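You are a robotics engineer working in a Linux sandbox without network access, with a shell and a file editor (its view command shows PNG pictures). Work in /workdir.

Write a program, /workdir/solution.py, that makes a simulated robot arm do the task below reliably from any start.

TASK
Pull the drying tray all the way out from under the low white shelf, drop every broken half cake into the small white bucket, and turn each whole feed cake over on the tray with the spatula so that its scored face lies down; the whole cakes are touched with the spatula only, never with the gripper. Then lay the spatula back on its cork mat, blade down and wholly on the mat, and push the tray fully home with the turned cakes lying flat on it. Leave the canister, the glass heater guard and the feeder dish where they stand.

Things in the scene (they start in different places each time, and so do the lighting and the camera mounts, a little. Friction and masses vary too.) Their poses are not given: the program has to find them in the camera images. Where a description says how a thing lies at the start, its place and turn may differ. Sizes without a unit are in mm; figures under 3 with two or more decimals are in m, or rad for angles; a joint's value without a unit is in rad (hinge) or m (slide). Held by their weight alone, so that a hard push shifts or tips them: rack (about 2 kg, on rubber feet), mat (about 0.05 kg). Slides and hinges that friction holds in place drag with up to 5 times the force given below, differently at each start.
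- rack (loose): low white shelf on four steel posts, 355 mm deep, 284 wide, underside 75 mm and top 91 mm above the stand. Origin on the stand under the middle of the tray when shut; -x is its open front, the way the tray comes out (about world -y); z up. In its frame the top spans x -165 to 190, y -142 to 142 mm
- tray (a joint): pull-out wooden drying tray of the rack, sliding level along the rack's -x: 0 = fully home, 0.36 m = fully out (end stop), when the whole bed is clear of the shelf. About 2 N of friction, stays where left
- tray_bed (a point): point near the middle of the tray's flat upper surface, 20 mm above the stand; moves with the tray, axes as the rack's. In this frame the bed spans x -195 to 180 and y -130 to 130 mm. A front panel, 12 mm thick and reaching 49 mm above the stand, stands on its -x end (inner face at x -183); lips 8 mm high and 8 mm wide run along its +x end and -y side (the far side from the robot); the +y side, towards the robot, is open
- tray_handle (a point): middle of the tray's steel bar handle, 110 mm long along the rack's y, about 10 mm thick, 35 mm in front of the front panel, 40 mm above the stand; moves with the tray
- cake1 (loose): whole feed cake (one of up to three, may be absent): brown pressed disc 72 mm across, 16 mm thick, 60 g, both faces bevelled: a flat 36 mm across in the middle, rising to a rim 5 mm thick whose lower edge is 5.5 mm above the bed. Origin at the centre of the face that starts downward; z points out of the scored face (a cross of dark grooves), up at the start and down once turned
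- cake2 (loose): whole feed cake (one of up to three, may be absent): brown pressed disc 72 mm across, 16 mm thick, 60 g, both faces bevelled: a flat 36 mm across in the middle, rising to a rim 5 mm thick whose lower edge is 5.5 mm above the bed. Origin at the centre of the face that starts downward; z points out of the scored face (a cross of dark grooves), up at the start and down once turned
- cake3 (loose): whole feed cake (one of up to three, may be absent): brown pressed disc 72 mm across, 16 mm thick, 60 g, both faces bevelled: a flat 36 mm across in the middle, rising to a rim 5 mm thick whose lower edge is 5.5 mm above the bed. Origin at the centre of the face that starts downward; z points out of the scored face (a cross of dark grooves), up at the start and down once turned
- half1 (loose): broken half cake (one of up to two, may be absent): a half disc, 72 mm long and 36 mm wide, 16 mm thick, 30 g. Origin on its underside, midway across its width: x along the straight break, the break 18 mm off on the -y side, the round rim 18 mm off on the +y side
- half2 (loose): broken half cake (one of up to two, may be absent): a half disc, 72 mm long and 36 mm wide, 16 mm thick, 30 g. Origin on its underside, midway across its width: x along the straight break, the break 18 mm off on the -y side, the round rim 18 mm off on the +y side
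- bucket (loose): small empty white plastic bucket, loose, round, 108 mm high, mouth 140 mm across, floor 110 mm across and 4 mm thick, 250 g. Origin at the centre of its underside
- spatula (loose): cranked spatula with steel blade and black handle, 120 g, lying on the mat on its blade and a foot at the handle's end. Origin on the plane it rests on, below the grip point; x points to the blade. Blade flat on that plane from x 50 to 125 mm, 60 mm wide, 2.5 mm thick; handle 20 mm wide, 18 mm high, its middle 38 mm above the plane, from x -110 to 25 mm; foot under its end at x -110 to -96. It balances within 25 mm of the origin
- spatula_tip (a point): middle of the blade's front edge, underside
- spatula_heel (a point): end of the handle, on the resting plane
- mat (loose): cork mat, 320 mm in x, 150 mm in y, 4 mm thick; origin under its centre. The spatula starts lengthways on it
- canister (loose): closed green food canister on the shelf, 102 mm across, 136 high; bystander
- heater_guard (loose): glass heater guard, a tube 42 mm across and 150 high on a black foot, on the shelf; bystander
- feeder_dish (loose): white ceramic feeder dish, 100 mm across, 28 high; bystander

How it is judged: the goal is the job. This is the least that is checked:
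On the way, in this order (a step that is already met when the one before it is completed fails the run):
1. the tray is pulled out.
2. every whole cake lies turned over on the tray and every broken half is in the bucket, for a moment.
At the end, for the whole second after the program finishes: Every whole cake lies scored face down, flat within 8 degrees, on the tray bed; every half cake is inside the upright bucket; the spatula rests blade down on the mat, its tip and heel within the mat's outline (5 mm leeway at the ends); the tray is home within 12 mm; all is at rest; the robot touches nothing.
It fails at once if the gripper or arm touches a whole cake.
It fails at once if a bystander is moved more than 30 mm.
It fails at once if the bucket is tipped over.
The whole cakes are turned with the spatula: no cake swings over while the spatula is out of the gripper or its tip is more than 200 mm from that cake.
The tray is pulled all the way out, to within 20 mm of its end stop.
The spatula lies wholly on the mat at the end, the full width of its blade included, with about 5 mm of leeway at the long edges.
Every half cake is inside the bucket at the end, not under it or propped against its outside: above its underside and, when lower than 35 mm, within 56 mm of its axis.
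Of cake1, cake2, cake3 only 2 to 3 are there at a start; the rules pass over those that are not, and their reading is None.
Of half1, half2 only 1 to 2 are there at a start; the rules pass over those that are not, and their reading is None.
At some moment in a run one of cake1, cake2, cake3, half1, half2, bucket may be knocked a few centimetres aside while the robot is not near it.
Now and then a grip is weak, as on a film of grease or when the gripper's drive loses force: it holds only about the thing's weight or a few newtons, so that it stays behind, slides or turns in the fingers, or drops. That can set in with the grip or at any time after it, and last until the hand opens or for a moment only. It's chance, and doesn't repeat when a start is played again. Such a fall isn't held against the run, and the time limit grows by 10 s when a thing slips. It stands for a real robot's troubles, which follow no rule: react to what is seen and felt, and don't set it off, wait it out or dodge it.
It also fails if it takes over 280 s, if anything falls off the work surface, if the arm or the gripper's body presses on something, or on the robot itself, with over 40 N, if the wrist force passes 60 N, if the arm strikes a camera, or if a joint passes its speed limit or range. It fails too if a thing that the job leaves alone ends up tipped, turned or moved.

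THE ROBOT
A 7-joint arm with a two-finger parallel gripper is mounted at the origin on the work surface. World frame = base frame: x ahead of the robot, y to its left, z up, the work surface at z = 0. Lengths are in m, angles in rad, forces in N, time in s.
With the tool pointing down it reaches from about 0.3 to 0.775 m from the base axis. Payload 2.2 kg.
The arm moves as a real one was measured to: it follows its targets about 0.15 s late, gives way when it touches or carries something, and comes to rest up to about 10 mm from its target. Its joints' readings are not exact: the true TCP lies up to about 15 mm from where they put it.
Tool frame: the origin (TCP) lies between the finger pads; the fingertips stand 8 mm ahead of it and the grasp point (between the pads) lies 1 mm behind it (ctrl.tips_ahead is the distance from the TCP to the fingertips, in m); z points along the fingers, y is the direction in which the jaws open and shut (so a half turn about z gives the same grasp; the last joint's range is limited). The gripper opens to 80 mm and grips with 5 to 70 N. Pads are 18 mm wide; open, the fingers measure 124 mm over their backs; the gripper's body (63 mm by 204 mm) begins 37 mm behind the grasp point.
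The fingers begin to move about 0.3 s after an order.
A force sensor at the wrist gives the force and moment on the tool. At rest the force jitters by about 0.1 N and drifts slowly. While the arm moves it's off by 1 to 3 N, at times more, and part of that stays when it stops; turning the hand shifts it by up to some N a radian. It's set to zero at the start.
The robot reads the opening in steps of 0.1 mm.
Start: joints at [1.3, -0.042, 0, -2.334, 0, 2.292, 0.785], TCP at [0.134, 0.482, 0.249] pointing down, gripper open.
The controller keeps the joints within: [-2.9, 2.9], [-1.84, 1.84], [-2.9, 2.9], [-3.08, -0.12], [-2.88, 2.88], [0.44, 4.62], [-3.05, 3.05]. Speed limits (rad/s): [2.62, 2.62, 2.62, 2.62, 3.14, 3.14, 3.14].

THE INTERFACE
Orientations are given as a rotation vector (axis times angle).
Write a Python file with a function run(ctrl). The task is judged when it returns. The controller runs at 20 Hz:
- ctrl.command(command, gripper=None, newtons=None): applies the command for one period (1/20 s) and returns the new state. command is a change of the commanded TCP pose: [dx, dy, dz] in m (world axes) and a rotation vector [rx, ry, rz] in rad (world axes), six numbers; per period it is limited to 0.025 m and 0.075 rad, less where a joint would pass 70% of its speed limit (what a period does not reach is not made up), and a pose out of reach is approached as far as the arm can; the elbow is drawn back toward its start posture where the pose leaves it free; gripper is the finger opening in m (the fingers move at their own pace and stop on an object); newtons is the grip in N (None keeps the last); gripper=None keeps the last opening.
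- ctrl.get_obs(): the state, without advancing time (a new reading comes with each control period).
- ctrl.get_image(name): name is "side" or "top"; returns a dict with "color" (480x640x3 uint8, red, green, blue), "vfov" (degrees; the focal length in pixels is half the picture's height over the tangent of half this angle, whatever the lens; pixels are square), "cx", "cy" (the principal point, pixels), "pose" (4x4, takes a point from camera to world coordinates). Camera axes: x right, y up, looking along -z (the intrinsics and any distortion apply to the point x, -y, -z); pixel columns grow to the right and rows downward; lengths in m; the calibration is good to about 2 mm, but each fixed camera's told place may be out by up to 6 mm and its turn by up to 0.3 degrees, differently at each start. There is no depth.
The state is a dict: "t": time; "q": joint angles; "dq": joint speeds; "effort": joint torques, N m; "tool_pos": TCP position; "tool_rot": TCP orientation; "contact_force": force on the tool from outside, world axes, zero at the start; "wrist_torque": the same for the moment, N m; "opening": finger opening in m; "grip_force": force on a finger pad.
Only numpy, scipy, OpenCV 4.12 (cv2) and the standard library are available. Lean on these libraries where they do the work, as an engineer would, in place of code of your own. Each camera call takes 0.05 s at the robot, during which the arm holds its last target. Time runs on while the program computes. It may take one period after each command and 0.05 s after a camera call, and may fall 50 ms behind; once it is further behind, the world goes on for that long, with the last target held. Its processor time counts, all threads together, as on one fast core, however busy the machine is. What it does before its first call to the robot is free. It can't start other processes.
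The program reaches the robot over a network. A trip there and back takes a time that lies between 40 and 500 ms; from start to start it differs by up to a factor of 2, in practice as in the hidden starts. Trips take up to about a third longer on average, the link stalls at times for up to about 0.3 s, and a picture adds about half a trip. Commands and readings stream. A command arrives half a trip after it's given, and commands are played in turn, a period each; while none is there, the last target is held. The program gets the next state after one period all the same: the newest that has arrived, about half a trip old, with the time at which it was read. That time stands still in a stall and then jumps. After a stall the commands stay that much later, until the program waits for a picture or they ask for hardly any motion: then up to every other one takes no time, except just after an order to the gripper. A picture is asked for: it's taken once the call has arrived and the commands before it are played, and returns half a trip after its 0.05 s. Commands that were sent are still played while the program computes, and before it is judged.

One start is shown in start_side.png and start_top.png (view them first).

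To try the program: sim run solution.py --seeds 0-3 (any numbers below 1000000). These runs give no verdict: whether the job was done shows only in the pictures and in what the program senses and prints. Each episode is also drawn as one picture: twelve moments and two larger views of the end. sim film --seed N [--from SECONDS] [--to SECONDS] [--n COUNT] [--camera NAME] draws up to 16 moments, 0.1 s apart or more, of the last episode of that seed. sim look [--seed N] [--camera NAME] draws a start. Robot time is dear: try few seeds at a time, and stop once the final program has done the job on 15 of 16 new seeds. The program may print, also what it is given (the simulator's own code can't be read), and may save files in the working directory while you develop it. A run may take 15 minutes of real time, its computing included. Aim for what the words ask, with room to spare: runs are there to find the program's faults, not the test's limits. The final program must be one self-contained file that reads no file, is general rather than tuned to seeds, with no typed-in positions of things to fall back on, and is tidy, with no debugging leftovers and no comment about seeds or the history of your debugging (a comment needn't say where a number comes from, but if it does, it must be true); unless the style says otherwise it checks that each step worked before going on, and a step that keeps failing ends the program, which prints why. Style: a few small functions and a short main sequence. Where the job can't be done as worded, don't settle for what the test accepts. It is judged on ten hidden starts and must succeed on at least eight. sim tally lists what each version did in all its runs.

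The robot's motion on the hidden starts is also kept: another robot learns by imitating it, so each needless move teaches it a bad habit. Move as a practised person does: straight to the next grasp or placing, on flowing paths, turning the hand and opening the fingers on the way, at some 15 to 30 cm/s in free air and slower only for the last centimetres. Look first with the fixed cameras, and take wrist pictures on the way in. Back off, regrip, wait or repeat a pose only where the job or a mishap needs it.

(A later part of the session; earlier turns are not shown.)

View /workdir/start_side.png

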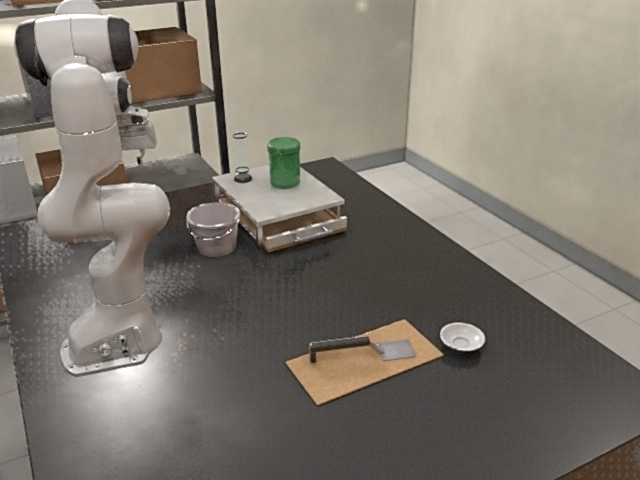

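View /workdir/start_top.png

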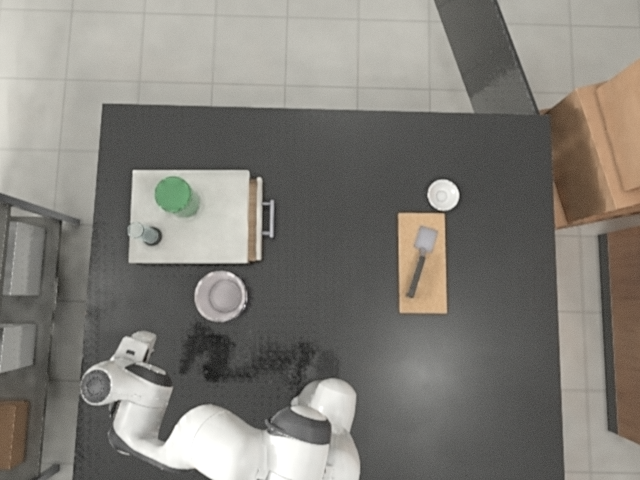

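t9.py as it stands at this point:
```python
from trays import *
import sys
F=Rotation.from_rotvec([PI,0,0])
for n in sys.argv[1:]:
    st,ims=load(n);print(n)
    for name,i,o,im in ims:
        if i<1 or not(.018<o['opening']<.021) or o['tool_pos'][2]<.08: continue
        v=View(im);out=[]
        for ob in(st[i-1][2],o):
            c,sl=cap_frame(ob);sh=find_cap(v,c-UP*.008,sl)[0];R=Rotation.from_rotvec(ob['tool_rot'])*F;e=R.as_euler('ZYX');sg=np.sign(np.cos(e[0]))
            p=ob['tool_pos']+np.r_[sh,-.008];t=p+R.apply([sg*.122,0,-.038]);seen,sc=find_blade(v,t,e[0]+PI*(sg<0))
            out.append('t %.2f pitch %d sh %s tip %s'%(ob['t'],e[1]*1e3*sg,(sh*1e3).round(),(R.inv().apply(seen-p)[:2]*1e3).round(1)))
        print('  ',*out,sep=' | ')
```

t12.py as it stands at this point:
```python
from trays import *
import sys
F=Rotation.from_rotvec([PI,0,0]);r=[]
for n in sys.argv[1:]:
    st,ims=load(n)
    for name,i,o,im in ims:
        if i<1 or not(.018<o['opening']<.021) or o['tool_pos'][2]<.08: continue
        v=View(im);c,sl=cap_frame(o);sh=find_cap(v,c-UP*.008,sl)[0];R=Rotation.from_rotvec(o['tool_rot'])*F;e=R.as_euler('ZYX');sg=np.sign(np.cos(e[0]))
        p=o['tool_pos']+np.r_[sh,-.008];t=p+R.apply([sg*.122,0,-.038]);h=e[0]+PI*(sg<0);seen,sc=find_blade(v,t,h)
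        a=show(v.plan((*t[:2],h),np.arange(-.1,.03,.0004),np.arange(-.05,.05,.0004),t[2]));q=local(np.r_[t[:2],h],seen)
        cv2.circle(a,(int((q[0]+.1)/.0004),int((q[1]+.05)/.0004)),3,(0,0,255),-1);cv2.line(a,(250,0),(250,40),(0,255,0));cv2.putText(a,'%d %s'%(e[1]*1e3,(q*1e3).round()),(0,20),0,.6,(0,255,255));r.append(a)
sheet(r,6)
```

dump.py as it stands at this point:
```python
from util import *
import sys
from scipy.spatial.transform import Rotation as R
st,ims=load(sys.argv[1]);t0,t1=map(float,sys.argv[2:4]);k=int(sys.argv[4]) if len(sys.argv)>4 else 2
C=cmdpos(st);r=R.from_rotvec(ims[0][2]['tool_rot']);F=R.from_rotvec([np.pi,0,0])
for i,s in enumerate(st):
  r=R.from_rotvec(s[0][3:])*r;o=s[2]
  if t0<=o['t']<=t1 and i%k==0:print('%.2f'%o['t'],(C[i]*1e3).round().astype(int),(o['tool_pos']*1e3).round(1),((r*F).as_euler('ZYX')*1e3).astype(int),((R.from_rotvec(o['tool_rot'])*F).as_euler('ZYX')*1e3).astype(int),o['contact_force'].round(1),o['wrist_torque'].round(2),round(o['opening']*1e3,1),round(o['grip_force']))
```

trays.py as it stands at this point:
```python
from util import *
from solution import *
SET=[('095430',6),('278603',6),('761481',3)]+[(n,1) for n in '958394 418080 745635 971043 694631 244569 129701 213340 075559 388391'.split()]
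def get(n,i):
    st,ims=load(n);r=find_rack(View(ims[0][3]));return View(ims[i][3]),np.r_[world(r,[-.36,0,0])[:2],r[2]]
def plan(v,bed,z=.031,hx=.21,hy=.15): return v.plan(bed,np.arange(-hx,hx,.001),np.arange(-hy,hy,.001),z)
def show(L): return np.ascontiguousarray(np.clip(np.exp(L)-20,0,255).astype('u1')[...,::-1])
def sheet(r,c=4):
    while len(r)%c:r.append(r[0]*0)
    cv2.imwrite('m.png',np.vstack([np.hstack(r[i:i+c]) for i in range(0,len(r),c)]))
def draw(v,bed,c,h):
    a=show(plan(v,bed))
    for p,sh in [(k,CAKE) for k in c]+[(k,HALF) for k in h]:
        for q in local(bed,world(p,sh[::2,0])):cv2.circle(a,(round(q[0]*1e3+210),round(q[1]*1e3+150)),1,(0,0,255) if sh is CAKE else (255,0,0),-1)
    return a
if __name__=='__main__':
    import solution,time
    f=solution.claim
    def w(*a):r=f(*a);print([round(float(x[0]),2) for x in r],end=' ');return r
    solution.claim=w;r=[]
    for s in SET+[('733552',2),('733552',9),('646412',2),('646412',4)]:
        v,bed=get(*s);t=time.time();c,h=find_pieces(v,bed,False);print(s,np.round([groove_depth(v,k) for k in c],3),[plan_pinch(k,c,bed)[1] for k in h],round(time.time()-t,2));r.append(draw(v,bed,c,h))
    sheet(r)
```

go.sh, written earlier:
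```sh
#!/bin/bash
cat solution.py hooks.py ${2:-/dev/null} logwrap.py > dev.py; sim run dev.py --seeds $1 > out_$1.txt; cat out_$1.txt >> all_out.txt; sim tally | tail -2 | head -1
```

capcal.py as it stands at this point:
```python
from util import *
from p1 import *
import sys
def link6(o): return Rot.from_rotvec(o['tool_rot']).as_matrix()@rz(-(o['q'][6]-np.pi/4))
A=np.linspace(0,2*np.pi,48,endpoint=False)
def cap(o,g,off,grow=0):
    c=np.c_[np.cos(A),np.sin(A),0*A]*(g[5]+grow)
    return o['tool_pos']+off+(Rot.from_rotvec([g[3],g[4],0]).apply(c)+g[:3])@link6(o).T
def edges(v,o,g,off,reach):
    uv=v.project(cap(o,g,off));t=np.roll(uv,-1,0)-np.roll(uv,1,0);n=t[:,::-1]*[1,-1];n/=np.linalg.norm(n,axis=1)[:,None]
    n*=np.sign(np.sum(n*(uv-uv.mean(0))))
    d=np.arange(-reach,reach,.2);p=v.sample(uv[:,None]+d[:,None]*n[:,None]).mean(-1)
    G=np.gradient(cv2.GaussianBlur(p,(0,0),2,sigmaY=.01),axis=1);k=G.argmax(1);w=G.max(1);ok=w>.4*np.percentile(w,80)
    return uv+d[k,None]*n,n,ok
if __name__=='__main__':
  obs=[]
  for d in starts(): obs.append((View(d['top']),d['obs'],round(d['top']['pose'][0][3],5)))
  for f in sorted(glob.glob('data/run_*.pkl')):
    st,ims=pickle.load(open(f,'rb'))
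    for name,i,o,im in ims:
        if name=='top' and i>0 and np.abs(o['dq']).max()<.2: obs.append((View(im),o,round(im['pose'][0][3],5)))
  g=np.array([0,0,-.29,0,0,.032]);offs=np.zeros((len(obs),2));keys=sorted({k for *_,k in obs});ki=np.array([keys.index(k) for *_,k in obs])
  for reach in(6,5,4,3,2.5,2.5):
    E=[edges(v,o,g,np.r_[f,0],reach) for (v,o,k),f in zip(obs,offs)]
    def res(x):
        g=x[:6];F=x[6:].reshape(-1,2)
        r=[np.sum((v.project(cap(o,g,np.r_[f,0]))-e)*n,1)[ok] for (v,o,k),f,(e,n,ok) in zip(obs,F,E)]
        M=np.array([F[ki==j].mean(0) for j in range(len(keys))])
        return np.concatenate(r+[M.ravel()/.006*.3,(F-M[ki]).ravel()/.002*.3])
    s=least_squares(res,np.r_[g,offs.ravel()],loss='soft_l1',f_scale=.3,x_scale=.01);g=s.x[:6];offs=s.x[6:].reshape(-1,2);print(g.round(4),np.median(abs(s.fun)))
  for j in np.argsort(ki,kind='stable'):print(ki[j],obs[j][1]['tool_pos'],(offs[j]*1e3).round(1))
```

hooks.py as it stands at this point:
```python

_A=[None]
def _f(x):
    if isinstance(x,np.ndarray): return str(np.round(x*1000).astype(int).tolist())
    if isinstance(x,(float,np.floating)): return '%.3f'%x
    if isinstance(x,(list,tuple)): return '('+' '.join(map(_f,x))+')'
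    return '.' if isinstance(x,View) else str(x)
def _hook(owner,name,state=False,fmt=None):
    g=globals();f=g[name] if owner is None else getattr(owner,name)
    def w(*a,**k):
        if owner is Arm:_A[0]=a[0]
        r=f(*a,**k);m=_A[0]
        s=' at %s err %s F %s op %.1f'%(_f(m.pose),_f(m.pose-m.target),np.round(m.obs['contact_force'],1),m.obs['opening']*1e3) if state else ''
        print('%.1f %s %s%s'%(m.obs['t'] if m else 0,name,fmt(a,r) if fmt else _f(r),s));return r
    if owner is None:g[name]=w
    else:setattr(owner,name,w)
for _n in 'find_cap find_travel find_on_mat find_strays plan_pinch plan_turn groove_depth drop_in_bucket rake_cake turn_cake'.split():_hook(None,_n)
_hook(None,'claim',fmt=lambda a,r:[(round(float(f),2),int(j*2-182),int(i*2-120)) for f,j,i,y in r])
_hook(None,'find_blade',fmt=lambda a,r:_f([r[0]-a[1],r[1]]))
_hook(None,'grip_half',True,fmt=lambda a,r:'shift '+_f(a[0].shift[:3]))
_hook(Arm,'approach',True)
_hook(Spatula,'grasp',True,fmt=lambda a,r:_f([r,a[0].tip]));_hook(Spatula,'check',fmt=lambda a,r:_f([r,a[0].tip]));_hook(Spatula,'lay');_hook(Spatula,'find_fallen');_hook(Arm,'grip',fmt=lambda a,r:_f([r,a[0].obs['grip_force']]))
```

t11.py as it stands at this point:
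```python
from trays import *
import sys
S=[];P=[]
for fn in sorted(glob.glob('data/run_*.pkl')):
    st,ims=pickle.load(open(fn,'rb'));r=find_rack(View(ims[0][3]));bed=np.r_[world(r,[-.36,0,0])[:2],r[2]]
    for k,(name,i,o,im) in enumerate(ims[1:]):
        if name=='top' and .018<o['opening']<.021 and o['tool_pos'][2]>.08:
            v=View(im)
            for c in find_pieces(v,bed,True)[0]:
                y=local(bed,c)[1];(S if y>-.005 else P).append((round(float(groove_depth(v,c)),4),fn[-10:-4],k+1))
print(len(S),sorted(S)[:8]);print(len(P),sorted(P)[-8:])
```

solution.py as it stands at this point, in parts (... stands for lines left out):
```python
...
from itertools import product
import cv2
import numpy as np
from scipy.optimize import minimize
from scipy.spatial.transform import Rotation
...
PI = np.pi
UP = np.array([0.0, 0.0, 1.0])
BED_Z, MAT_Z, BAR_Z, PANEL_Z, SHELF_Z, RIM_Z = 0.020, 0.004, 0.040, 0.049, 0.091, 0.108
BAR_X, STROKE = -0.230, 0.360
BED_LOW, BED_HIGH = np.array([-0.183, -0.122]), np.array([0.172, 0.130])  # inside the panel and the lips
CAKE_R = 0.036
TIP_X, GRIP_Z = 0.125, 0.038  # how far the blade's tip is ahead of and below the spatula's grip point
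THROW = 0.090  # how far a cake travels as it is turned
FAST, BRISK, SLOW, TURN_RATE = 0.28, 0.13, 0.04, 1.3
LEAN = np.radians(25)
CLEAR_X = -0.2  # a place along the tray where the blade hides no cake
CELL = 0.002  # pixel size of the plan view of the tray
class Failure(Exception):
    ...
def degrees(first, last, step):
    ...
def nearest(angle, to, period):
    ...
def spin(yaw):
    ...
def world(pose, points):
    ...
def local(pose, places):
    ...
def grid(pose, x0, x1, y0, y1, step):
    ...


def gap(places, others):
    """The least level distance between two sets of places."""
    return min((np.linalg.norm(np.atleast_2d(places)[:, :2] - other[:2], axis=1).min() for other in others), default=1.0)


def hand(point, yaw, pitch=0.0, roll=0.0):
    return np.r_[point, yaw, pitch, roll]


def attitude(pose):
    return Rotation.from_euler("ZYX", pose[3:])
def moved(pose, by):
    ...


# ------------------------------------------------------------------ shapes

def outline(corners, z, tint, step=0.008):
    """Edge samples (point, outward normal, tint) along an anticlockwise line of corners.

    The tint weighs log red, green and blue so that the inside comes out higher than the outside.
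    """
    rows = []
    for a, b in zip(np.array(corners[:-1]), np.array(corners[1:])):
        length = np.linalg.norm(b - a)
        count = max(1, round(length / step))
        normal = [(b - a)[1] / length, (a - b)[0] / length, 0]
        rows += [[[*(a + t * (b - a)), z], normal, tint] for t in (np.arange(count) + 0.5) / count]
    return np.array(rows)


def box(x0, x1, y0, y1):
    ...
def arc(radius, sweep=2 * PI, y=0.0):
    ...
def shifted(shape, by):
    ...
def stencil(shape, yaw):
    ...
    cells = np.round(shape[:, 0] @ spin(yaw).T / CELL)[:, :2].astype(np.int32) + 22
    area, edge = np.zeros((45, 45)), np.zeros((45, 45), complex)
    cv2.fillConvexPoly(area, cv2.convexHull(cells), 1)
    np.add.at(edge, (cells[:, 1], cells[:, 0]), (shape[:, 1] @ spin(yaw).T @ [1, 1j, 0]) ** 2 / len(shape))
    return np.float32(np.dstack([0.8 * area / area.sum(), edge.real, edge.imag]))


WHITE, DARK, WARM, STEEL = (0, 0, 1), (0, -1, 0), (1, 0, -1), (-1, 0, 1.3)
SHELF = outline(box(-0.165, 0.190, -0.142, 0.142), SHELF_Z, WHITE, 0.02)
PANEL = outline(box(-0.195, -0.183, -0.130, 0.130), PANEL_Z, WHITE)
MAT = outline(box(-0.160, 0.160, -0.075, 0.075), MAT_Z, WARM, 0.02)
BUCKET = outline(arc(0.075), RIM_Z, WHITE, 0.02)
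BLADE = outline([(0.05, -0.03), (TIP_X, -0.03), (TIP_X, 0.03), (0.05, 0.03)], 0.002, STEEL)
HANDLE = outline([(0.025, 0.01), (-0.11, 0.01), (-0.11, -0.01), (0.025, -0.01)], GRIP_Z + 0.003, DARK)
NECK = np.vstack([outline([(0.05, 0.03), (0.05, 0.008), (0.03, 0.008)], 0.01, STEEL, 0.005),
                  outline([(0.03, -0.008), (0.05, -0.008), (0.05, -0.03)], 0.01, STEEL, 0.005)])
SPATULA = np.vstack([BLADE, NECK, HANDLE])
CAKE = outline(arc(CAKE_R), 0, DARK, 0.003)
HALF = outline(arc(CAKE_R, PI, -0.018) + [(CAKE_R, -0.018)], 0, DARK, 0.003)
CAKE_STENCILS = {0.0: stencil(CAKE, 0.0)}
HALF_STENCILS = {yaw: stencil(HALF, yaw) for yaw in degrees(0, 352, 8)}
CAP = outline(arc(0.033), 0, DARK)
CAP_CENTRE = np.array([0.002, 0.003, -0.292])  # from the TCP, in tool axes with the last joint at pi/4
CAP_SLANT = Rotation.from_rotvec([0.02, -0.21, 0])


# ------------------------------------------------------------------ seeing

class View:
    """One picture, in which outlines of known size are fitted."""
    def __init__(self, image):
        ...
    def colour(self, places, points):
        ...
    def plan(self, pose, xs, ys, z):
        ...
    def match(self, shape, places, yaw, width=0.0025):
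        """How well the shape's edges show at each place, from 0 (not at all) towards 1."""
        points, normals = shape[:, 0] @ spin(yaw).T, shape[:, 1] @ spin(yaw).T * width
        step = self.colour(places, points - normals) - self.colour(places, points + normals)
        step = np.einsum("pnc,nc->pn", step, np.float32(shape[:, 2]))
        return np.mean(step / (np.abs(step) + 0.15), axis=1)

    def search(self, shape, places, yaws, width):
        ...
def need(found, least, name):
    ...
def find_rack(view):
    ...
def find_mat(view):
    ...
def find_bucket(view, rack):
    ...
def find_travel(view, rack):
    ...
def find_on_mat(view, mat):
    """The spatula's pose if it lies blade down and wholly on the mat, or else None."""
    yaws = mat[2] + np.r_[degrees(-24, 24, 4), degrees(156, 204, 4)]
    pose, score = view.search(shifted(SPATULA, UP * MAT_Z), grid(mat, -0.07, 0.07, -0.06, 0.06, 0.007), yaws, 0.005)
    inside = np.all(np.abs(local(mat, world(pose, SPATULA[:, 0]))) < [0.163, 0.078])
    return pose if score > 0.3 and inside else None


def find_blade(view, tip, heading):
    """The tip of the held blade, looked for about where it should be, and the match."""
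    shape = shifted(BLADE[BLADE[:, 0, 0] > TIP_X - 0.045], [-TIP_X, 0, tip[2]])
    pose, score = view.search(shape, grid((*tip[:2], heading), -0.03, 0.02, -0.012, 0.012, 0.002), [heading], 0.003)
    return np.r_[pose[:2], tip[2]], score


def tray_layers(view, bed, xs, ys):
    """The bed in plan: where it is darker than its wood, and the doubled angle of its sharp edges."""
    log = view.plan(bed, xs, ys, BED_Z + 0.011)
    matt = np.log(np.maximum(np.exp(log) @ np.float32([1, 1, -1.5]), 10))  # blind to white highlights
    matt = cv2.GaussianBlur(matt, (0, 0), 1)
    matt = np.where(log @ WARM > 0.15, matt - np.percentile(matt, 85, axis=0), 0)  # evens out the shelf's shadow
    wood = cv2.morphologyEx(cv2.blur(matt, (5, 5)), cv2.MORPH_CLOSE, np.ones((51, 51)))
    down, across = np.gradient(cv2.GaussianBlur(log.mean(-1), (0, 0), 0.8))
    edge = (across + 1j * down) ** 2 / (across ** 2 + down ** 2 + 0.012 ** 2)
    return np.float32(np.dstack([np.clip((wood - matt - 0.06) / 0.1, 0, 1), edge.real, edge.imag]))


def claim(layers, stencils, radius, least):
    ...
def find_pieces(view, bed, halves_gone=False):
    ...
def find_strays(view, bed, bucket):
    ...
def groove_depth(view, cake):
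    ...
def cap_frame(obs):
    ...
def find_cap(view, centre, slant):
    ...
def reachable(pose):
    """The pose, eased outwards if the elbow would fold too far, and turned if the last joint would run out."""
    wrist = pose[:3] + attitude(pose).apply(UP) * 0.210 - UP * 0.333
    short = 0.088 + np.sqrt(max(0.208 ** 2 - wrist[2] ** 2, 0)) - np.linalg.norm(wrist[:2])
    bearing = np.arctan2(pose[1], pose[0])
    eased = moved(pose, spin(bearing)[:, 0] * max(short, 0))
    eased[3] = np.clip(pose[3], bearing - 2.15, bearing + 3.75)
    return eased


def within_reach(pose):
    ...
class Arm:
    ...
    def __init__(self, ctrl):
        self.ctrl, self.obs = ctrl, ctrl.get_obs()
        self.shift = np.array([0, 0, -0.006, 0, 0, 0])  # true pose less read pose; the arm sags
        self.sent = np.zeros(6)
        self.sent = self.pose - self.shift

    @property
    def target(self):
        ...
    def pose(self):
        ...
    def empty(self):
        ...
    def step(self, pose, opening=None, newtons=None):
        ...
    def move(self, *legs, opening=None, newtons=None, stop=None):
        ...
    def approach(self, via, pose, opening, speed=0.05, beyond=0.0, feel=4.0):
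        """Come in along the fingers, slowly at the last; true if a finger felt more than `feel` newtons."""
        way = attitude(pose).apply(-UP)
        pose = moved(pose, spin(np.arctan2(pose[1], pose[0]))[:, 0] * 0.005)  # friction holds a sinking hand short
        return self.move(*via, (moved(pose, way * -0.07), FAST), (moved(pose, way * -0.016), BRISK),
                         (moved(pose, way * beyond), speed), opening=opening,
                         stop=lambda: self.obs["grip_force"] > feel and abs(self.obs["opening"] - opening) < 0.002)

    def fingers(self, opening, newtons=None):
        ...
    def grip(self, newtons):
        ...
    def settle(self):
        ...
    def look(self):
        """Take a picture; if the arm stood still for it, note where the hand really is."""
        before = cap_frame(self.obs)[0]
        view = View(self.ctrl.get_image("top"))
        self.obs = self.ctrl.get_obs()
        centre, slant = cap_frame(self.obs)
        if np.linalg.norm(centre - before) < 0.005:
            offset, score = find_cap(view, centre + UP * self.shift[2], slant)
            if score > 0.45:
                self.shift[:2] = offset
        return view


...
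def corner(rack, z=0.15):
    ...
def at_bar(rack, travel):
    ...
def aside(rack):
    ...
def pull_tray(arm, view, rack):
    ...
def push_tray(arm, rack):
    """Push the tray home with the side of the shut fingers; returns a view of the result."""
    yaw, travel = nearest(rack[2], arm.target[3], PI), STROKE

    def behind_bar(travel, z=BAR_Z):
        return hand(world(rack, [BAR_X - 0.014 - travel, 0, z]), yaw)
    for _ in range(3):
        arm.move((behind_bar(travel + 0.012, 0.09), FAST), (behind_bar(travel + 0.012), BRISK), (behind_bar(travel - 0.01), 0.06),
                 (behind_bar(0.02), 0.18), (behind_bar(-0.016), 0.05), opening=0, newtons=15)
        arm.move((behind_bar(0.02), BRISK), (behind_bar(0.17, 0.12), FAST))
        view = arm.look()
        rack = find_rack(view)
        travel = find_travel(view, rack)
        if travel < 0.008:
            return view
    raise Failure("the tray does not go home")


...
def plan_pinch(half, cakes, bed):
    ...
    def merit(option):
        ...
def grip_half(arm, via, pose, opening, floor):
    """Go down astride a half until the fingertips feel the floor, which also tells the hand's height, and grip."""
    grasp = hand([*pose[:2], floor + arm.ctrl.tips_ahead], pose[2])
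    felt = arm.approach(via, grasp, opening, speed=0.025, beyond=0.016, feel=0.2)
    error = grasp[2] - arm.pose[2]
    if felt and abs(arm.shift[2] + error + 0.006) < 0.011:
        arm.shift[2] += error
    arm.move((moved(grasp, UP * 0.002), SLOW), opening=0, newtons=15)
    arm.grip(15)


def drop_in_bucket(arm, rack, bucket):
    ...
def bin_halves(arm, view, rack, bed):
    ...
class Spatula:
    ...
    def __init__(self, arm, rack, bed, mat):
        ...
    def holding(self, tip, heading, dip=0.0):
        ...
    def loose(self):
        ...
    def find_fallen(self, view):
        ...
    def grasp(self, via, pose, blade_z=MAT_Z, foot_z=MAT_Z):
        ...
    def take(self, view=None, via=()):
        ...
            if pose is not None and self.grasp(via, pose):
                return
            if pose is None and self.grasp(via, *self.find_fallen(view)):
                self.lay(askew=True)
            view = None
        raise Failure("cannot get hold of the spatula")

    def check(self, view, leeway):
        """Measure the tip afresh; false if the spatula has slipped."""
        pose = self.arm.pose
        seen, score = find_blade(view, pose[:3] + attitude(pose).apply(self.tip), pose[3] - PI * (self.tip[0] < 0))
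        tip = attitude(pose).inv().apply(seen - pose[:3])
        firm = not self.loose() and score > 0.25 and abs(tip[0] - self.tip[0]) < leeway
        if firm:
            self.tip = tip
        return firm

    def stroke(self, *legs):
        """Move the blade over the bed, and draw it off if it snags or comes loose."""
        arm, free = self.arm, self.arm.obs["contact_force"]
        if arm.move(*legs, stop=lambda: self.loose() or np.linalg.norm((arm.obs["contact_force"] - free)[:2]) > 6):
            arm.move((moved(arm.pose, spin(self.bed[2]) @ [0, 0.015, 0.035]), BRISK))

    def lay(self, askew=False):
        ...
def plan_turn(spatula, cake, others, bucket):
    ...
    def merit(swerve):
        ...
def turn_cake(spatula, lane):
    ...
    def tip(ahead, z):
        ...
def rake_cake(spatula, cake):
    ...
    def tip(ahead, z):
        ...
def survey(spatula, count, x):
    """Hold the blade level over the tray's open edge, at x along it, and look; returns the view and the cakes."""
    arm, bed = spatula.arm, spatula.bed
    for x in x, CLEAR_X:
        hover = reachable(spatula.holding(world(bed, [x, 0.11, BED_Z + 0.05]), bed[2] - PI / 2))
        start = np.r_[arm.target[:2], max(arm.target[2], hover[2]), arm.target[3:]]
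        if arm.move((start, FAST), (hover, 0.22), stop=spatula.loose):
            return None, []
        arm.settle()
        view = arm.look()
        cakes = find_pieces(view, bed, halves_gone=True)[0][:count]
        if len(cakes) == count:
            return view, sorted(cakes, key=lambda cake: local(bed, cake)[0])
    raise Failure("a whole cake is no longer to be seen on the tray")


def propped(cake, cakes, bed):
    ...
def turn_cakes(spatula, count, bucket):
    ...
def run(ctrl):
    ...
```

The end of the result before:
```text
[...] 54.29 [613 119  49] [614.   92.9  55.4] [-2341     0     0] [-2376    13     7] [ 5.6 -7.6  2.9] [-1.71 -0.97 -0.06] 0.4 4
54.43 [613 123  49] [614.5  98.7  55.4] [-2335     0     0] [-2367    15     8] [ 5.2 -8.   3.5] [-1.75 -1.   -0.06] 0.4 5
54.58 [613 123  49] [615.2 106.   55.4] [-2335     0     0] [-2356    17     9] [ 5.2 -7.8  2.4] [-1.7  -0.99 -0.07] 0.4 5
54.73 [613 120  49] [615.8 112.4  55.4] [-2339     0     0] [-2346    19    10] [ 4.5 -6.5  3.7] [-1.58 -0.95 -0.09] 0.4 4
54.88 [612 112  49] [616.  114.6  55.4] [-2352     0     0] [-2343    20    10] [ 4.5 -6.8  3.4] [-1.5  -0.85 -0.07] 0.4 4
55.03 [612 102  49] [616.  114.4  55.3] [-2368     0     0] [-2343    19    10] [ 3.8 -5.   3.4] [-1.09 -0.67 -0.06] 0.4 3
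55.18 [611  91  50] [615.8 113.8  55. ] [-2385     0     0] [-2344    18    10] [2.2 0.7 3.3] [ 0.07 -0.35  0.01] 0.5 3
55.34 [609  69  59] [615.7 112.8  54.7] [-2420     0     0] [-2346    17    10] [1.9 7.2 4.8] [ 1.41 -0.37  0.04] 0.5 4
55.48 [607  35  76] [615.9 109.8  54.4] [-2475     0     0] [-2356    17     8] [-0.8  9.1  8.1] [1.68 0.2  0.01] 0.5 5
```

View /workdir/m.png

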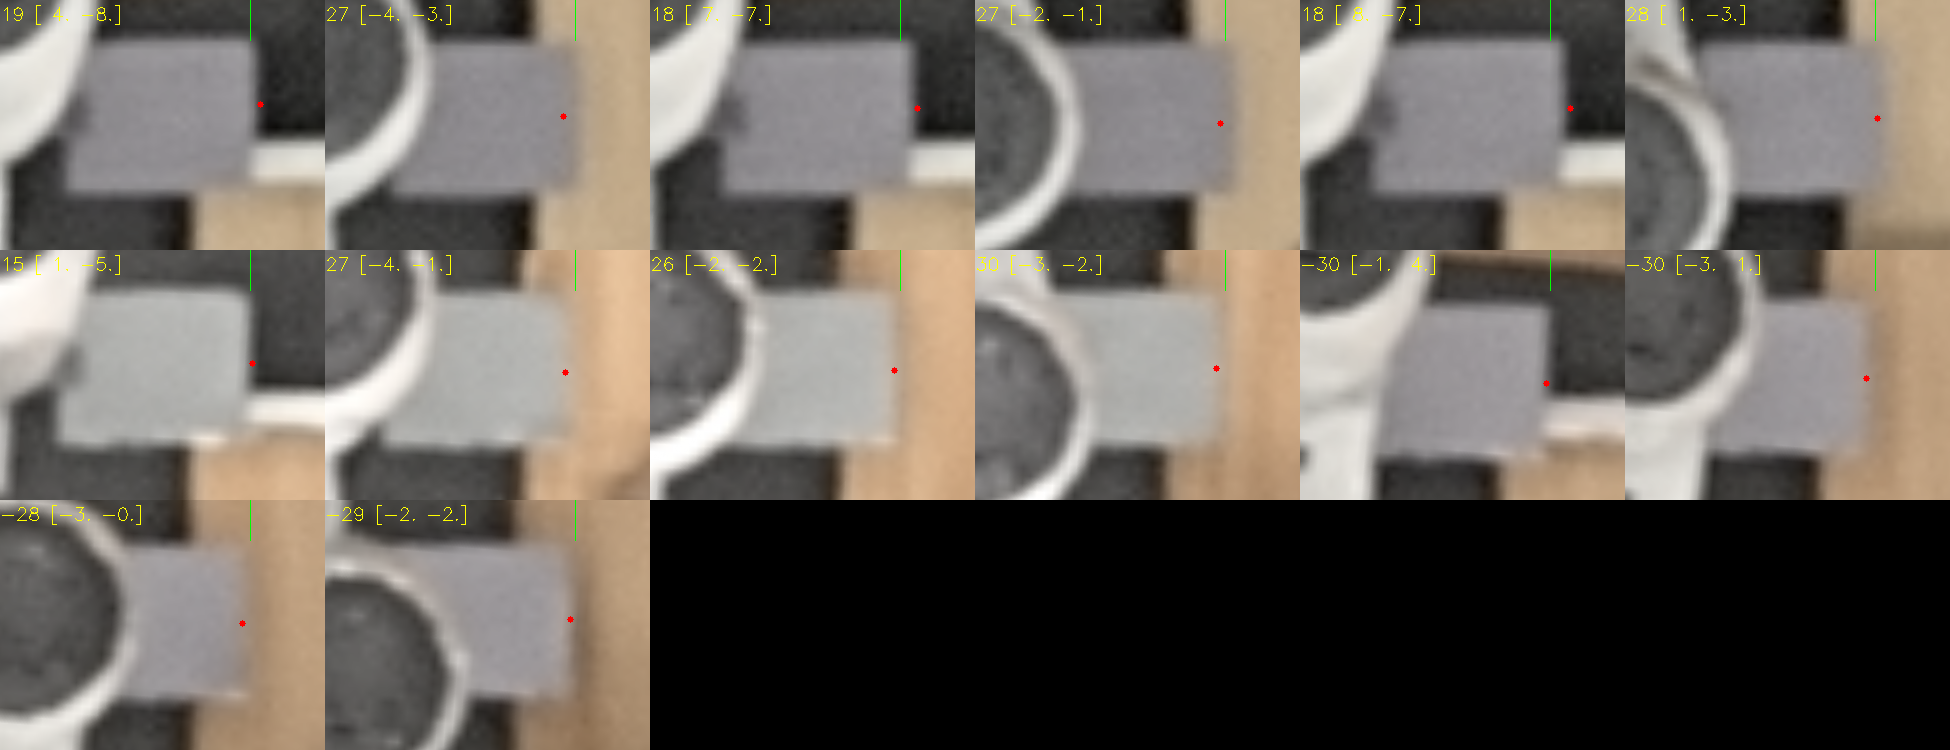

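```bash
cd /workdir; python3 - <<'E'
s=open('capcal.py').read()
s=s.replace("if name=='top' and i>0 and np.abs(o['dq']).max()<.2:","if name=='top' and (i==0 or np.linalg.norm(cf(o)[0]-cf(st[i-1][2])[0])<.003) and f[-10:-4] not in('590614','733552','761481','073709'):")
s=s.replace("import sys","import sys\nfrom solution import cap_frame as cf").replace("  for d in starts(): obs.append((View(d['top']),d['obs'],round(d['top']['pose'][0][3],5)))\n","")
s=s.replace("o['tool_pos']+off+","o['tool_pos']+[0,0,-.007]+off+").replace("g=np.array([0,0,-.29,0,0,.032])","g=np.array([-.003,.003,-.29,0.02,-.21,.033])").replace("(6,5,4,3,2.5,2.5)","(6,4,3,2.5)")
s=s.replace("  for j in np.argsort(ki,kind='stable'):print(ki[j],obs[j][1]['tool_pos'],(offs[j]*1e3).round(1))","""  M=np.array([offs[ki==j].mean(0) for j in range(len(keys))]);print(len(obs),M.mean(0),M.std(0));D=offs-M[ki];P=np.array([o['tool_pos'] for v,o,k in obs]);op=np.array([o['opening'] for v,o,k in obs])
  for nm,m in dict(start=P[:,1]>.45,bar=op<.013,half=(op>.03)&(P[:,2]<.05),spat=(op<.021)&(op>.018)&(P[:,2]<.06),hover=(op<.021)&(op>.018)&(P[:,2]>.08)).items():print(nm,m.sum(),(D[m].mean(0)*1e3).round(1),(D[m].std(0)*1e3).round(1))""")
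open('capcal.py','w').write(s)
E
time python3 capcal.py
```

```text
[-0.002  0.002 -0.289  0.012 -0.209  0.033] 0.15463487906066134
[-0.002  0.002 -0.288  0.017 -0.206  0.033] 0.11894292006335608
[-0.002  0.002 -0.288  0.017 -0.207  0.033] 0.17883775227943102
[-0.002  0.002 -0.288  0.017 -0.207  0.033] 0.10988966971653984
108 [0.001 0.003] [0.004 0.003]
start 28 [-0.3 -0.3] [1.7 0.8]
bar 13 [-1.2  0.7] [0.5 0.6]
half 15 [-0.6 -0.2] [0.8 0.7]
spat 19 [0.3 0.2] [1.4 0.8]
hover 24 [ 1.  -0.3] [0.5 0.3]

real	0m59.443s
user	1m21.223s
sys	0m0.481s
```

```bash
cd /workdir; python3 - <<'E'
s=open('solution.py').read()
def rep(a,b):
    global s
    assert s.count(a)==1,a
    s=s.replace(a,b)
rep("np.array([0.002, 0.003, -0.292])","np.array([-0.002, 0.002, -0.288])");rep("[0.02, -0.21, 0]","[0.017, -0.207, 0]")
rep('''        self.shift = np.array([0, 0, -0.006, 0, 0, 0])  # true pose less read pose; the arm sags
        self.sent = np.zeros(6)
        self.sent = self.pose - self.shift

''','''        self.offset = UP * -SAG_DOWN  # where the wrist is less where the joints put it
        self.sent = np.r_[self.obs["tool_pos"], 0, 0, 0]
        self.sent = self.pose - self.shift

    @property
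    def shift(self):
        """The true hand pose less the read one."""
        return np.r_[self.offset - SAG_IN * outwards(self.sent), 0, 0, 0]

''')
rep("centre + UP * self.shift[2]","centre + UP * self.offset[2]");rep("self.shift[:2] = offset","self.offset[:2] = offset")
rep('''abs(arm.shift[2] + error + 0.006) < 0.011:
        arm.shift[2] += error''','''abs(arm.offset[2] + error + SAG_DOWN) < 0.009:
        arm.offset[2] += error''')
rep("LEAN = np","SAG_DOWN, SAG_IN = 0.007, 0.004  # the arm's own weight holds the hand lower and nearer than it reads\nLEAN = np")
rep("moved(pose, spin(np.arctan2(pose[1], pose[0]))[:, 0] * 0.005)","moved(pose, outwards(pose) * 0.005)")
rep("moved(pose, spin(bearing)[:, 0] * max(short, 0))","moved(pose, outwards(pose) * max(short, 0))")
rep("def hand(point","def outwards(pose):\n    return np.r_[pose[:2], 0] / np.linalg.norm(pose[:2])\n\n\ndef hand(point")
rep("    yaw, travel = nearest(rack[2], arm.target[3], PI), STROKE\n","    travel = STROKE\n");rep("0, z]), yaw)","0, z]), rack[2])")
rep('''        step = np.einsum("pnc,nc->pn", step, np.float32(shape[:, 2]))
''','''        tints = np.float32(shape[:, 2])
        step = np.einsum("pnc,nc->pn", step, tints) if tints.any() else np.linalg.norm(step, axis=2) / 2
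''')
rep("so that the inside comes out higher than the outside.\n","so that the inside comes out higher than the outside;\n    with ANY, every change of colour counts.\n")
rep("WHITE, DARK, WARM, STEEL = (0, 0, 1),","ANY, WHITE, DARK, WARM, STEEL = (0, 0, 0), (0, 0, 1),")
rep("HANDLE = outline","BLADE_END = outline([(-0.04, -0.03), (0, -0.03), (0, 0.03), (-0.04, 0.03)], 0, ANY, 0.005)  # from the tip\nHANDLE = outline")
rep('''    shape = shifted(BLADE[BLADE[:, 0, 0] > TIP_X - 0.045], [-TIP_X, 0, tip[2]])
    pose, score = view.search(shape, grid((*tip[:2], heading), -0.03, 0.02, -0.012, 0.012, 0.002), [heading], 0.003)
''','''    places = grid((*tip[:2], heading), -0.025, 0.016, -0.012, 0.012, 0.002)
    pose, score = view.search(shifted(BLADE_END, UP * tip[2]), places, [heading], 0.003)
''')
rep("score > 0.25 and abs","score > 0.4 and abs")
open('solution.py','w').write(s)
E
python3 t9.py 727551 594602 000784 293705 306400 590614 646412 711235| cut -d'|' -f3; python3 t12.py 727551 590614 306400 646412 711235
cat > h_rake.py <<'E'
_ts=turn_cakes
def turn_cakes(sp,count,bucket):
    v,c=survey(sp,count,CLEAR_X);sp.check(v,.014);rake_cake(sp,c[0])
    _ts(sp,count,bucket)
    v,c=survey(sp,count,0.1);sp.check(v,.014);rake_cake(sp,c[-1]);v,c=survey(sp,count,0.1);sp.check(v,.014)
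    return v
E
./go.sh 9-10 h_rake.py;  grep -v "drawn\|groove\|find_on_mat\|approach\|find_cap" out_9-10.txt | cut -c1-170
```

View /workdir/m.png

```text
727551
 t 26.14 pitch 19 sh [1. 2.] tip [120.3   0.2]
 t 32.29 pitch 27 sh [1. 2.] tip [119.2  -1.5]
 t 46.42 pitch 18 sh [1. 2.] tip [123.4   1.1]
 t 52.80 pitch 27 sh [1. 3.] tip [122.2  -3.2]
 t 67.34 pitch 18 sh [1. 2.] tip [124.    0.6]
 t 74.07 pitch 28 sh [1. 3.] tip [103.8  -2.6]
594602
 t 26.30 pitch 15 sh [ 2. -1.] tip [119.    2.5]
 t 32.42 pitch 27 sh [ 1. -1.] tip [111.8   0.5]
 t 38.15 pitch 26 sh [ 1. -1.] tip [114.9  -0.1]
 t 44.28 pitch 30 sh [0. 0.] tip [113.9  -3.2]
000784
 t 26.76 pitch 30 sh [-3.  2.] tip [-117.5   -5. ]
 t 32.89 pitch 30 sh [-2.  2.] tip [-113.3   -3.3]
 t 39.16 pitch 28 sh [-2.  2.] tip [-113.    -0.4]
 t 45.17 pitch 29 sh [-3.  2.] tip [-115.6    2.3]
293705
 t 26.53 pitch 15 sh [ 1. -2.] tip [115.4   0.7]
 t 32.72 pitch 25 sh [ 0. -1.] tip [112.   -0.7]
 t 38.84 pitch 24 sh [ 0. -1.] tip [110.4  -1.5]
 t 45.08 pitch 27 sh [-1.  0.] tip [113.1  -3.6]
306400
 t 44.26 pitch 26 sh [ 3. -2.] tip [-115.8   -3. ]
 t 49.94 pitch 36 sh [ 6. -3.] tip [-109.9   -6.1]
 t 63.48 pitch 13 sh [ 3. -2.] tip [128.4   5.2]
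 t 69.77 pitch 29 sh [ 4. -1.] tip [120.1  -0.8]
590614
 t 26.15 pitch 15 sh [ 2. -1.] tip [118.3   3.1]
 t 31.82 pitch 28 sh [ 2. -1.] tip [110.7   2.4]
 t 37.21 pitch 25 sh [ 1. -1.] tip [108.6   0.7]
646412
 t 34.36 pitch 19 sh [5. 4.] tip [126.    0.4]
 t 39.99 pitch 33 sh [7. 4.] tip [119.4  -0. ]
 t 45.78 pitch 27 sh [3. 6.] tip [82.4 -0.3]
 t 51.48 pitch 31 sh [5. 6.] tip [97.8 -1.8]
711235
 t 25.99 pitch 9 sh [ 3. -4.] tip [122.7  -0.9]
 t 31.53 pitch 26 sh [ 3. -4.] tip [103.1   0.3]
 t 37.17 pitch 26 sh [ 3. -3.] tip [100.2  -0.5]
 t 42.70 pitch 28 sh [ 4. -2.] tip [98.9 -2.4]
version 10, dev.py: 2 runs, on seeds 9-10; peak wrist force 12 N, highest fall 73 mm, largest shift of a thing to be left alone 0 mm
seed 9: ran (33.42 s, 0.28 s of it while the program computed)
  peaks (forces smoothed over 0.04 s; joint_speed as a share of its limit): {'wrist_N': 11.52, 'joint_speed': 0.4}
  printed:
    0.0 find_travel 0.015
    4.5 grip (True 14.956)
    9.6 find_travel 0.358
    9.6 claim [(0.79, 10, 42), (0.69, 102, 58), (0.62, -76, 52)]
    9.6 claim [(0.78, -48, -54), (0.68, 56, -44)]
    9.6 plan_pinch ([644, 10, -62] 0.064)
    13.5 grip (True 15.852)
    13.5 grip_half shift [2, 4, -8] at [646, 11, 27, -58, 9, 12] err [1, 1, -3, 4, 9, 12] F [-1.4 -0.5  1.1] op 35.4
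    17.7 drop_in_bucket True
    18.0 claim [(0.75, 10, 44), (0.7, 102, 54), (0.61, -76, 52)]
    18.0 claim [(0.64, 50, -34)]
    18.0 plan_pinch ([620, 108, 636] 0.064)
    22.9 grip (True 15.540)
    22.9 grip_half shift [3, 3, -8] at [621, 109, 28, 623, 9, -2] err [1, 1, -2, -13, 9, -2] F [ 0.2 -0.   0.7] op 35.3
    26.9 drop_in_bucket True
    27.3 claim [(0.73, 10, 44), (0.68, 102, 58), (0.63, -80, 56)]
    27.3 claim []
    31.8 grip (True 39.330)
    32.0 grasp (True [123, 0, -37]) at [449, -306, 43, -305, 12, 9] err [-3, 4, 1, 3, 12, 9] F [-0.9 -0.5  0.4] op 20.0
    Traceback (most recent call last):
      File "/workdir/dev.py", line 786, in run
        try:_run(L)
            ~~~~^^^
      File "/workdir/dev.py", line 739, in run
        view = turn_cakes(spatula, count, bucket)
      File "/workdir/dev.py", line 770, in turn_cakes
        v,c=survey(sp,count,CLEAR_X);sp.check(v,.014);rake_cake(sp,c[0])
                                     ~~~~~~~~^^^^^^^^
      File "/workdir/dev.py", line 757, in w
        r=f(*a,**k);m=_A[0]
      File "/workdir/dev.py", line 603, in check
        seen, score = find_blade(view, pose[:3] + attitude(pose).apply(self.tip), pose[3] - PI * (self.tip[0] < 0))
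                      ~~~~~~~~~~^^^^^^^^^^^^^^^^^^^^^^^^^^^^^^^^^^^^^^^^^^^^^^^^^^^^^^^^^^^^^^^^^^^^^^^^^^^^^^^^^^^
      File "/workdir/dev.py", line 757, in w
        r=f(*a,**k);m=_A[0]
      File "/workdir/dev.py", line 227, in find_blade
        pose, score = view.search(shifted(BLADE_END, UP * tip[2]), places, [heading], 0.003)
                      ^^^^^^^^^^^
    AttributeError: 'NoneType' object has no attribute 'search'
    
    LOG data/run_21859660230.pkl
seed 10: ran (74.38 s, 0.38 s of it while the program computed)
  peaks (forces smoothed over 0.04 s; joint_speed as a share of its limit): {'wrist_N': 12.44, 'joint_speed': 0.72}
  printed:
    0.0 find_travel 0.011
    4.8 grip (True 14.991)
    10.1 find_travel 0.358
    10.1 claim [(0.8, 10, 52), (0.72, 100, 52)]
    10.1 claim [(0.7, 52, -58), (0.65, -50, -56)]
    10.1 plan_pinch ([663, -124, 114] 0.064)
    14.1 grip (True 15.670)
    14.1 grip_half shift [-5, 5, -9] at [666, -124, 28, 118, -1, 12] err [3, 0, -2, 5, -1, 12] F [-0.3 -0.8  1.7] op 35.5
    18.5 drop_in_bucket True
    18.7 claim [(0.81, 10, 52), (0.67, 98, 52)]
    18.7 claim [(0.62, 44, -94)]
    18.7 plan_pinch ([707, -32, -585] 0.064)
    23.7 grip (True 15.314)
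    23.7 grip_half shift [-4, 2, -9] at [705, -31, 28, -577, 14, -7] err [-2, 2, -2, 8, 14, -7] F [0.1 0.2 1.4] op 35.4
    27.9 drop_in_bucket True
    28.5 claim [(0.79, 10, 52), (0.69, 100, 52)]
    28.5 claim []
    33.0 grip (True 69.851)
    33.2 grasp (True [124, 0, -38]) at [408, -325, 44, -157, 10, 12] err [-3, 5, 2, -6, 10, 12] F [-3.   2.4  7.1] op 19.5
    34.8 claim [(0.82, 10, 52), (0.69, 100, 52)]
    34.8 find_blade ([1, 3, 0] 0.491)
    34.8 check (True [125, 3, -38])
    39.5 rake_cake None
    41.7 claim [(0.69, 98, 52), (0.57, 8, 100)]
    41.7 find_blade ([0, 0, 0] 0.501)
    41.7 check (True [125, 3, -38])
    41.7 plan_turn ([511, -56, -61] 0.008)
    47.3 turn_cake None
    48.9 claim [(0.84, 16, -24), (0.69, 98, 52)]
    48.9 find_blade ([-3, -2, 0] 0.416)
    48.9 check (True [121, 1, -38])
    48.9 plan_turn ([564, 30, -61] 0.008)
    53.0 turn_cake None
    55.0 claim [(0.73, 14, -24), (0.65, 108, -38)]
    55.7 claim [(0.71, 14, -24), (0.63, 106, -40)]
    55.7 find_blade ([-20, 0, 0] 0.424)
    55.7 check (False [121, 1, -38])
    60.4 rake_cake None
    62.3 claim [(0.78, 18, -22), (0.71, 108, -2)]
    62.3 find_blade ([5, -1, 0] 0.452)
    62.3 check (True [126, 0, -39])
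    66.3 lay None
    72.9 find_travel 0.001
    LOG data/run_21914841671.pkl
2 run
```

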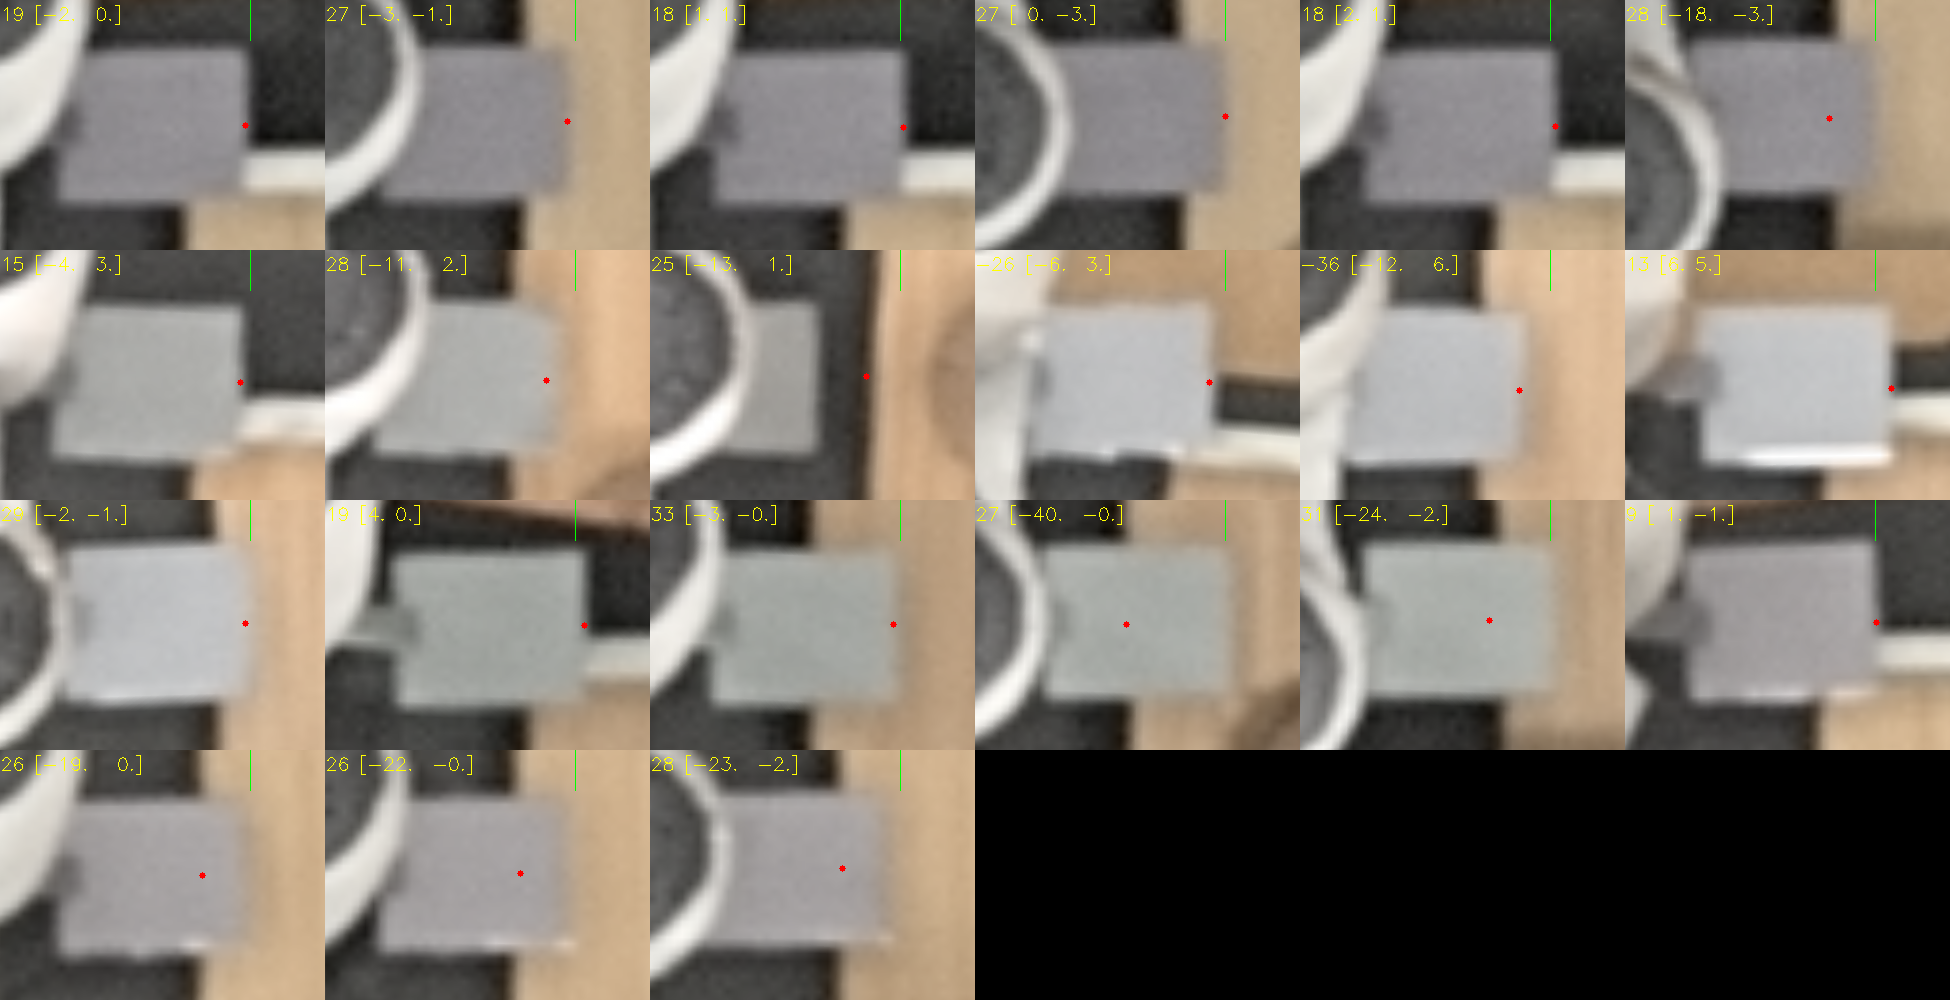

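```bash
cd /workdir; python3 dump.py 660230 30.8 34 1 | awk '{print $1,$(NF-1),$NF}' | tr '\n' ';'; python3 - <<'E'
s=open('solution.py').read()
def rep(a,b):
    global s
    assert s.count(a)==1,a
    s=s.replace(a,b)
def sec(a,b,new):
    global s
    i=s.index(a);j=s.index(b,i);s=s[:i]+new+s[j:]
rep('''        tints = np.float32(shape[:, 2])
        step = np.einsum("pnc,nc->pn", step, tints) if tints.any() else np.linalg.norm(step, axis=2) / 2
''','''        step = np.einsum("pnc,nc->pn", step, np.float32(shape[:, 2]))
''')
rep("outside;\n    with ANY, every change of colour counts.\n","outside.\n")
rep("ANY, WHITE, DARK, WARM, STEEL = (0, 0, 0), (0, 0, 1),","WHITE, DARK, WARM, STEEL = (0, 0, 1),")
sec("BLADE_END =","HANDLE =","")
sec("def find_blade","def tray_layers",'''def find_tip(view, tip, heading):
    """How far beyond the expected tip the held blade's colour ends; None if there is no blade."""
    xs = np.arange(-0.024, 0.026, 0.0005)
    strip = np.exp(view.plan((*tip[:2], heading), xs, np.linspace(-0.018, 0.018, 13), tip[2]))
    steel = np.median(strip[:, :10], axis=(0, 1))
    change = np.linalg.norm(strip - steel, axis=2).mean(0)
    if steel.min() < 105 or np.log(steel) @ WARM > 0.25 or change.max() < 25:
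        return None
    start = np.argmax(change > 22)
    return xs[np.argmax(change > change[start:start + 14].max() / 2)]


''')
sec("    def check","    def stroke",'''    def check(self, view, leeway):
        """Measure the tip afresh; false if the spatula has slipped."""
        pose, sign = self.arm.pose, np.sign(self.tip[0])
        beyond = find_tip(view, pose[:3] + attitude(pose).apply(self.tip), pose[3] - PI * (sign < 0))
        if self.loose() or beyond is None or abs(beyond) > leeway:
            return False
        self.tip[0] += sign * beyond
        return True

''')
rep("BED_Z + 0.05]), bed[2] - PI / 2))","BED_Z + 0.05]), bed[2] - PI / 2, -0.02))")
open('solution.py','w').write(s)
h=open('hooks.py').read().replace("_hook(None,'find_blade',fmt=lambda a,r:_f([r[0]-a[1],r[1]]))","_hook(None,'find_tip')");open('hooks.py','w').write(h)
E
cat > t9.py <<'E'
from trays import *
F=Rotation.from_rotvec([PI,0,0])
for fn in sorted(glob.glob('data/run_*.pkl')):
    st,ims=pickle.load(open(fn,'rb'));out=[]
    for name,i,o,im in ims:
        if name!='top' or i<1 or not(.018<o['opening']<.021):continue
        if o['tool_pos'][2]<.08: out.append('|');continue
        v=View(im);c,sl=cap_frame(o);sh=find_cap(v,c-UP*.008,sl)[0];R=Rotation.from_rotvec(o['tool_rot'])*F;e=R.as_euler('ZYX');sg=np.sign(np.cos(e[0]))
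        p=o['tool_pos']+np.r_[sh,-.008]-.004*outwards(o['tool_pos']);t=p+R.apply([sg*.122,0,-.038]);b=find_tip(v,t,e[0]+PI*(sg<0))
        out.append('None' if b is None else '%.1f(%d)'%(b*1e3,np.exp(v.colour(t-spin(e[0])[:,0]*sg*.02,np.zeros((1,3)))).min()))
    if out:print(fn[-10:-4],*out)
st,ims=load('841671');dq=np.array([s[2]['dq'] for s in st])/[2.62,2.62,2.62,2.62,3.14,3.14,3.14];q=np.array([s[2]['q'] for s in st])
for i in np.where(abs(dq).max(1)>.55)[0][::2]:print('  ',round(st[i][2]['t'],2),st[i][2]['tool_pos'],dq[i],q[i])
E
echo; python3 t9.py
```

```text
30.80 50.0 0;30.87 50.0 0;30.93 50.0 0;30.97 50.0 0;31.02 50.0 0;31.07 50.0 0;31.10 50.0 0;31.18 50.0 0;31.23 50.0 0;31.27 48.4 0;31.32 44.6 0;31.38 40.0 0;31.42 35.9 0;31.47 31.0 0;31.52 25.1 0;31.57 21.0 0;31.62 19.6 70;31.68 19.6 70;31.71 19.6 70;31.77 19.7 39;32.02 20.0 6;
289538 | 10.5(182) 10.5(193) 9.5(195)
624033 | -7.5(187) -8.5(184) -6.5(180) -8.5(178)
646412 | 8.0(178) 2.0(181) 6.5(187) 5.5(192)
711235 | 4.5(183) 0.5(184) -1.0(182) -5.0(182)
689421 | 1.0(190) -4.0(181) -3.5(183) | 0.0(190) -5.0(178)
388534 | -6.0(175) | 9.0(174) 6.0(172) 5.5(174) 7.0(175)
445720 | 7.0(166) 2.0(166) | 8.5(165) 5.5(163) | 7.5(166) 5.0(169)
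590614 | 0.5(191) -4.0(195) None
306400 | -1.5(210) -8.0(212) | 10.0(217) 3.5(214)
293705 | -2.0(190) -5.5(184) -6.0(179) -4.5(173)
594602 | 0.0(197) -2.5(198) -2.5(198) -4.0(194)
000784 | -0.5(174) -3.5(175) -5.5(170) -1.5(172)
727551 | 3.0(167) 2.0(160) | 6.0(164) 4.5(161) | 6.5(163) 4.0(162)
660230 |
841671 | 3.5(198) 3.5(197) -1.0(203) 0.0(200) -0.5(199) 4.5(207)
   57.08 [0.572 0.032 0.173] [-0.016  0.312  0.     0.559  0.006 -0.365 -0.006] [ 0.043  0.523  0.005 -1.692  0.025  1.762  0.897]
   57.17 [0.589 0.032 0.177] [-0.014  0.342 -0.     0.593  0.008 -0.387 -0.002] [ 0.039  0.609  0.005 -1.54   0.027  1.644  0.896]
   61.12 [0.556 0.039 0.168] [-0.    -0.391  0.018 -0.566  0.001  0.429 -0.   ] [ 0.029  0.522  0.028 -1.71   0.035  1.725  0.895]
   61.23 [0.539 0.04  0.17 ] [ 0.001 -0.385  0.017 -0.637  0.001  0.434 -0.   ] [ 0.029  0.42   0.033 -1.867  0.035  1.86   0.895]
   61.33 [0.51  0.041 0.159] [ 0.012 -0.323  0.01  -0.72   0.     0.449 -0.   ] [ 0.031  0.326  0.036 -2.045  0.035  1.997  0.895]
   61.42 [0.475 0.041 0.14 ] [ 0.02  -0.258  0.007 -0.67   0.     0.507 -0.   ] [ 0.034  0.257  0.038 -2.215  0.035  2.136  0.895]
```

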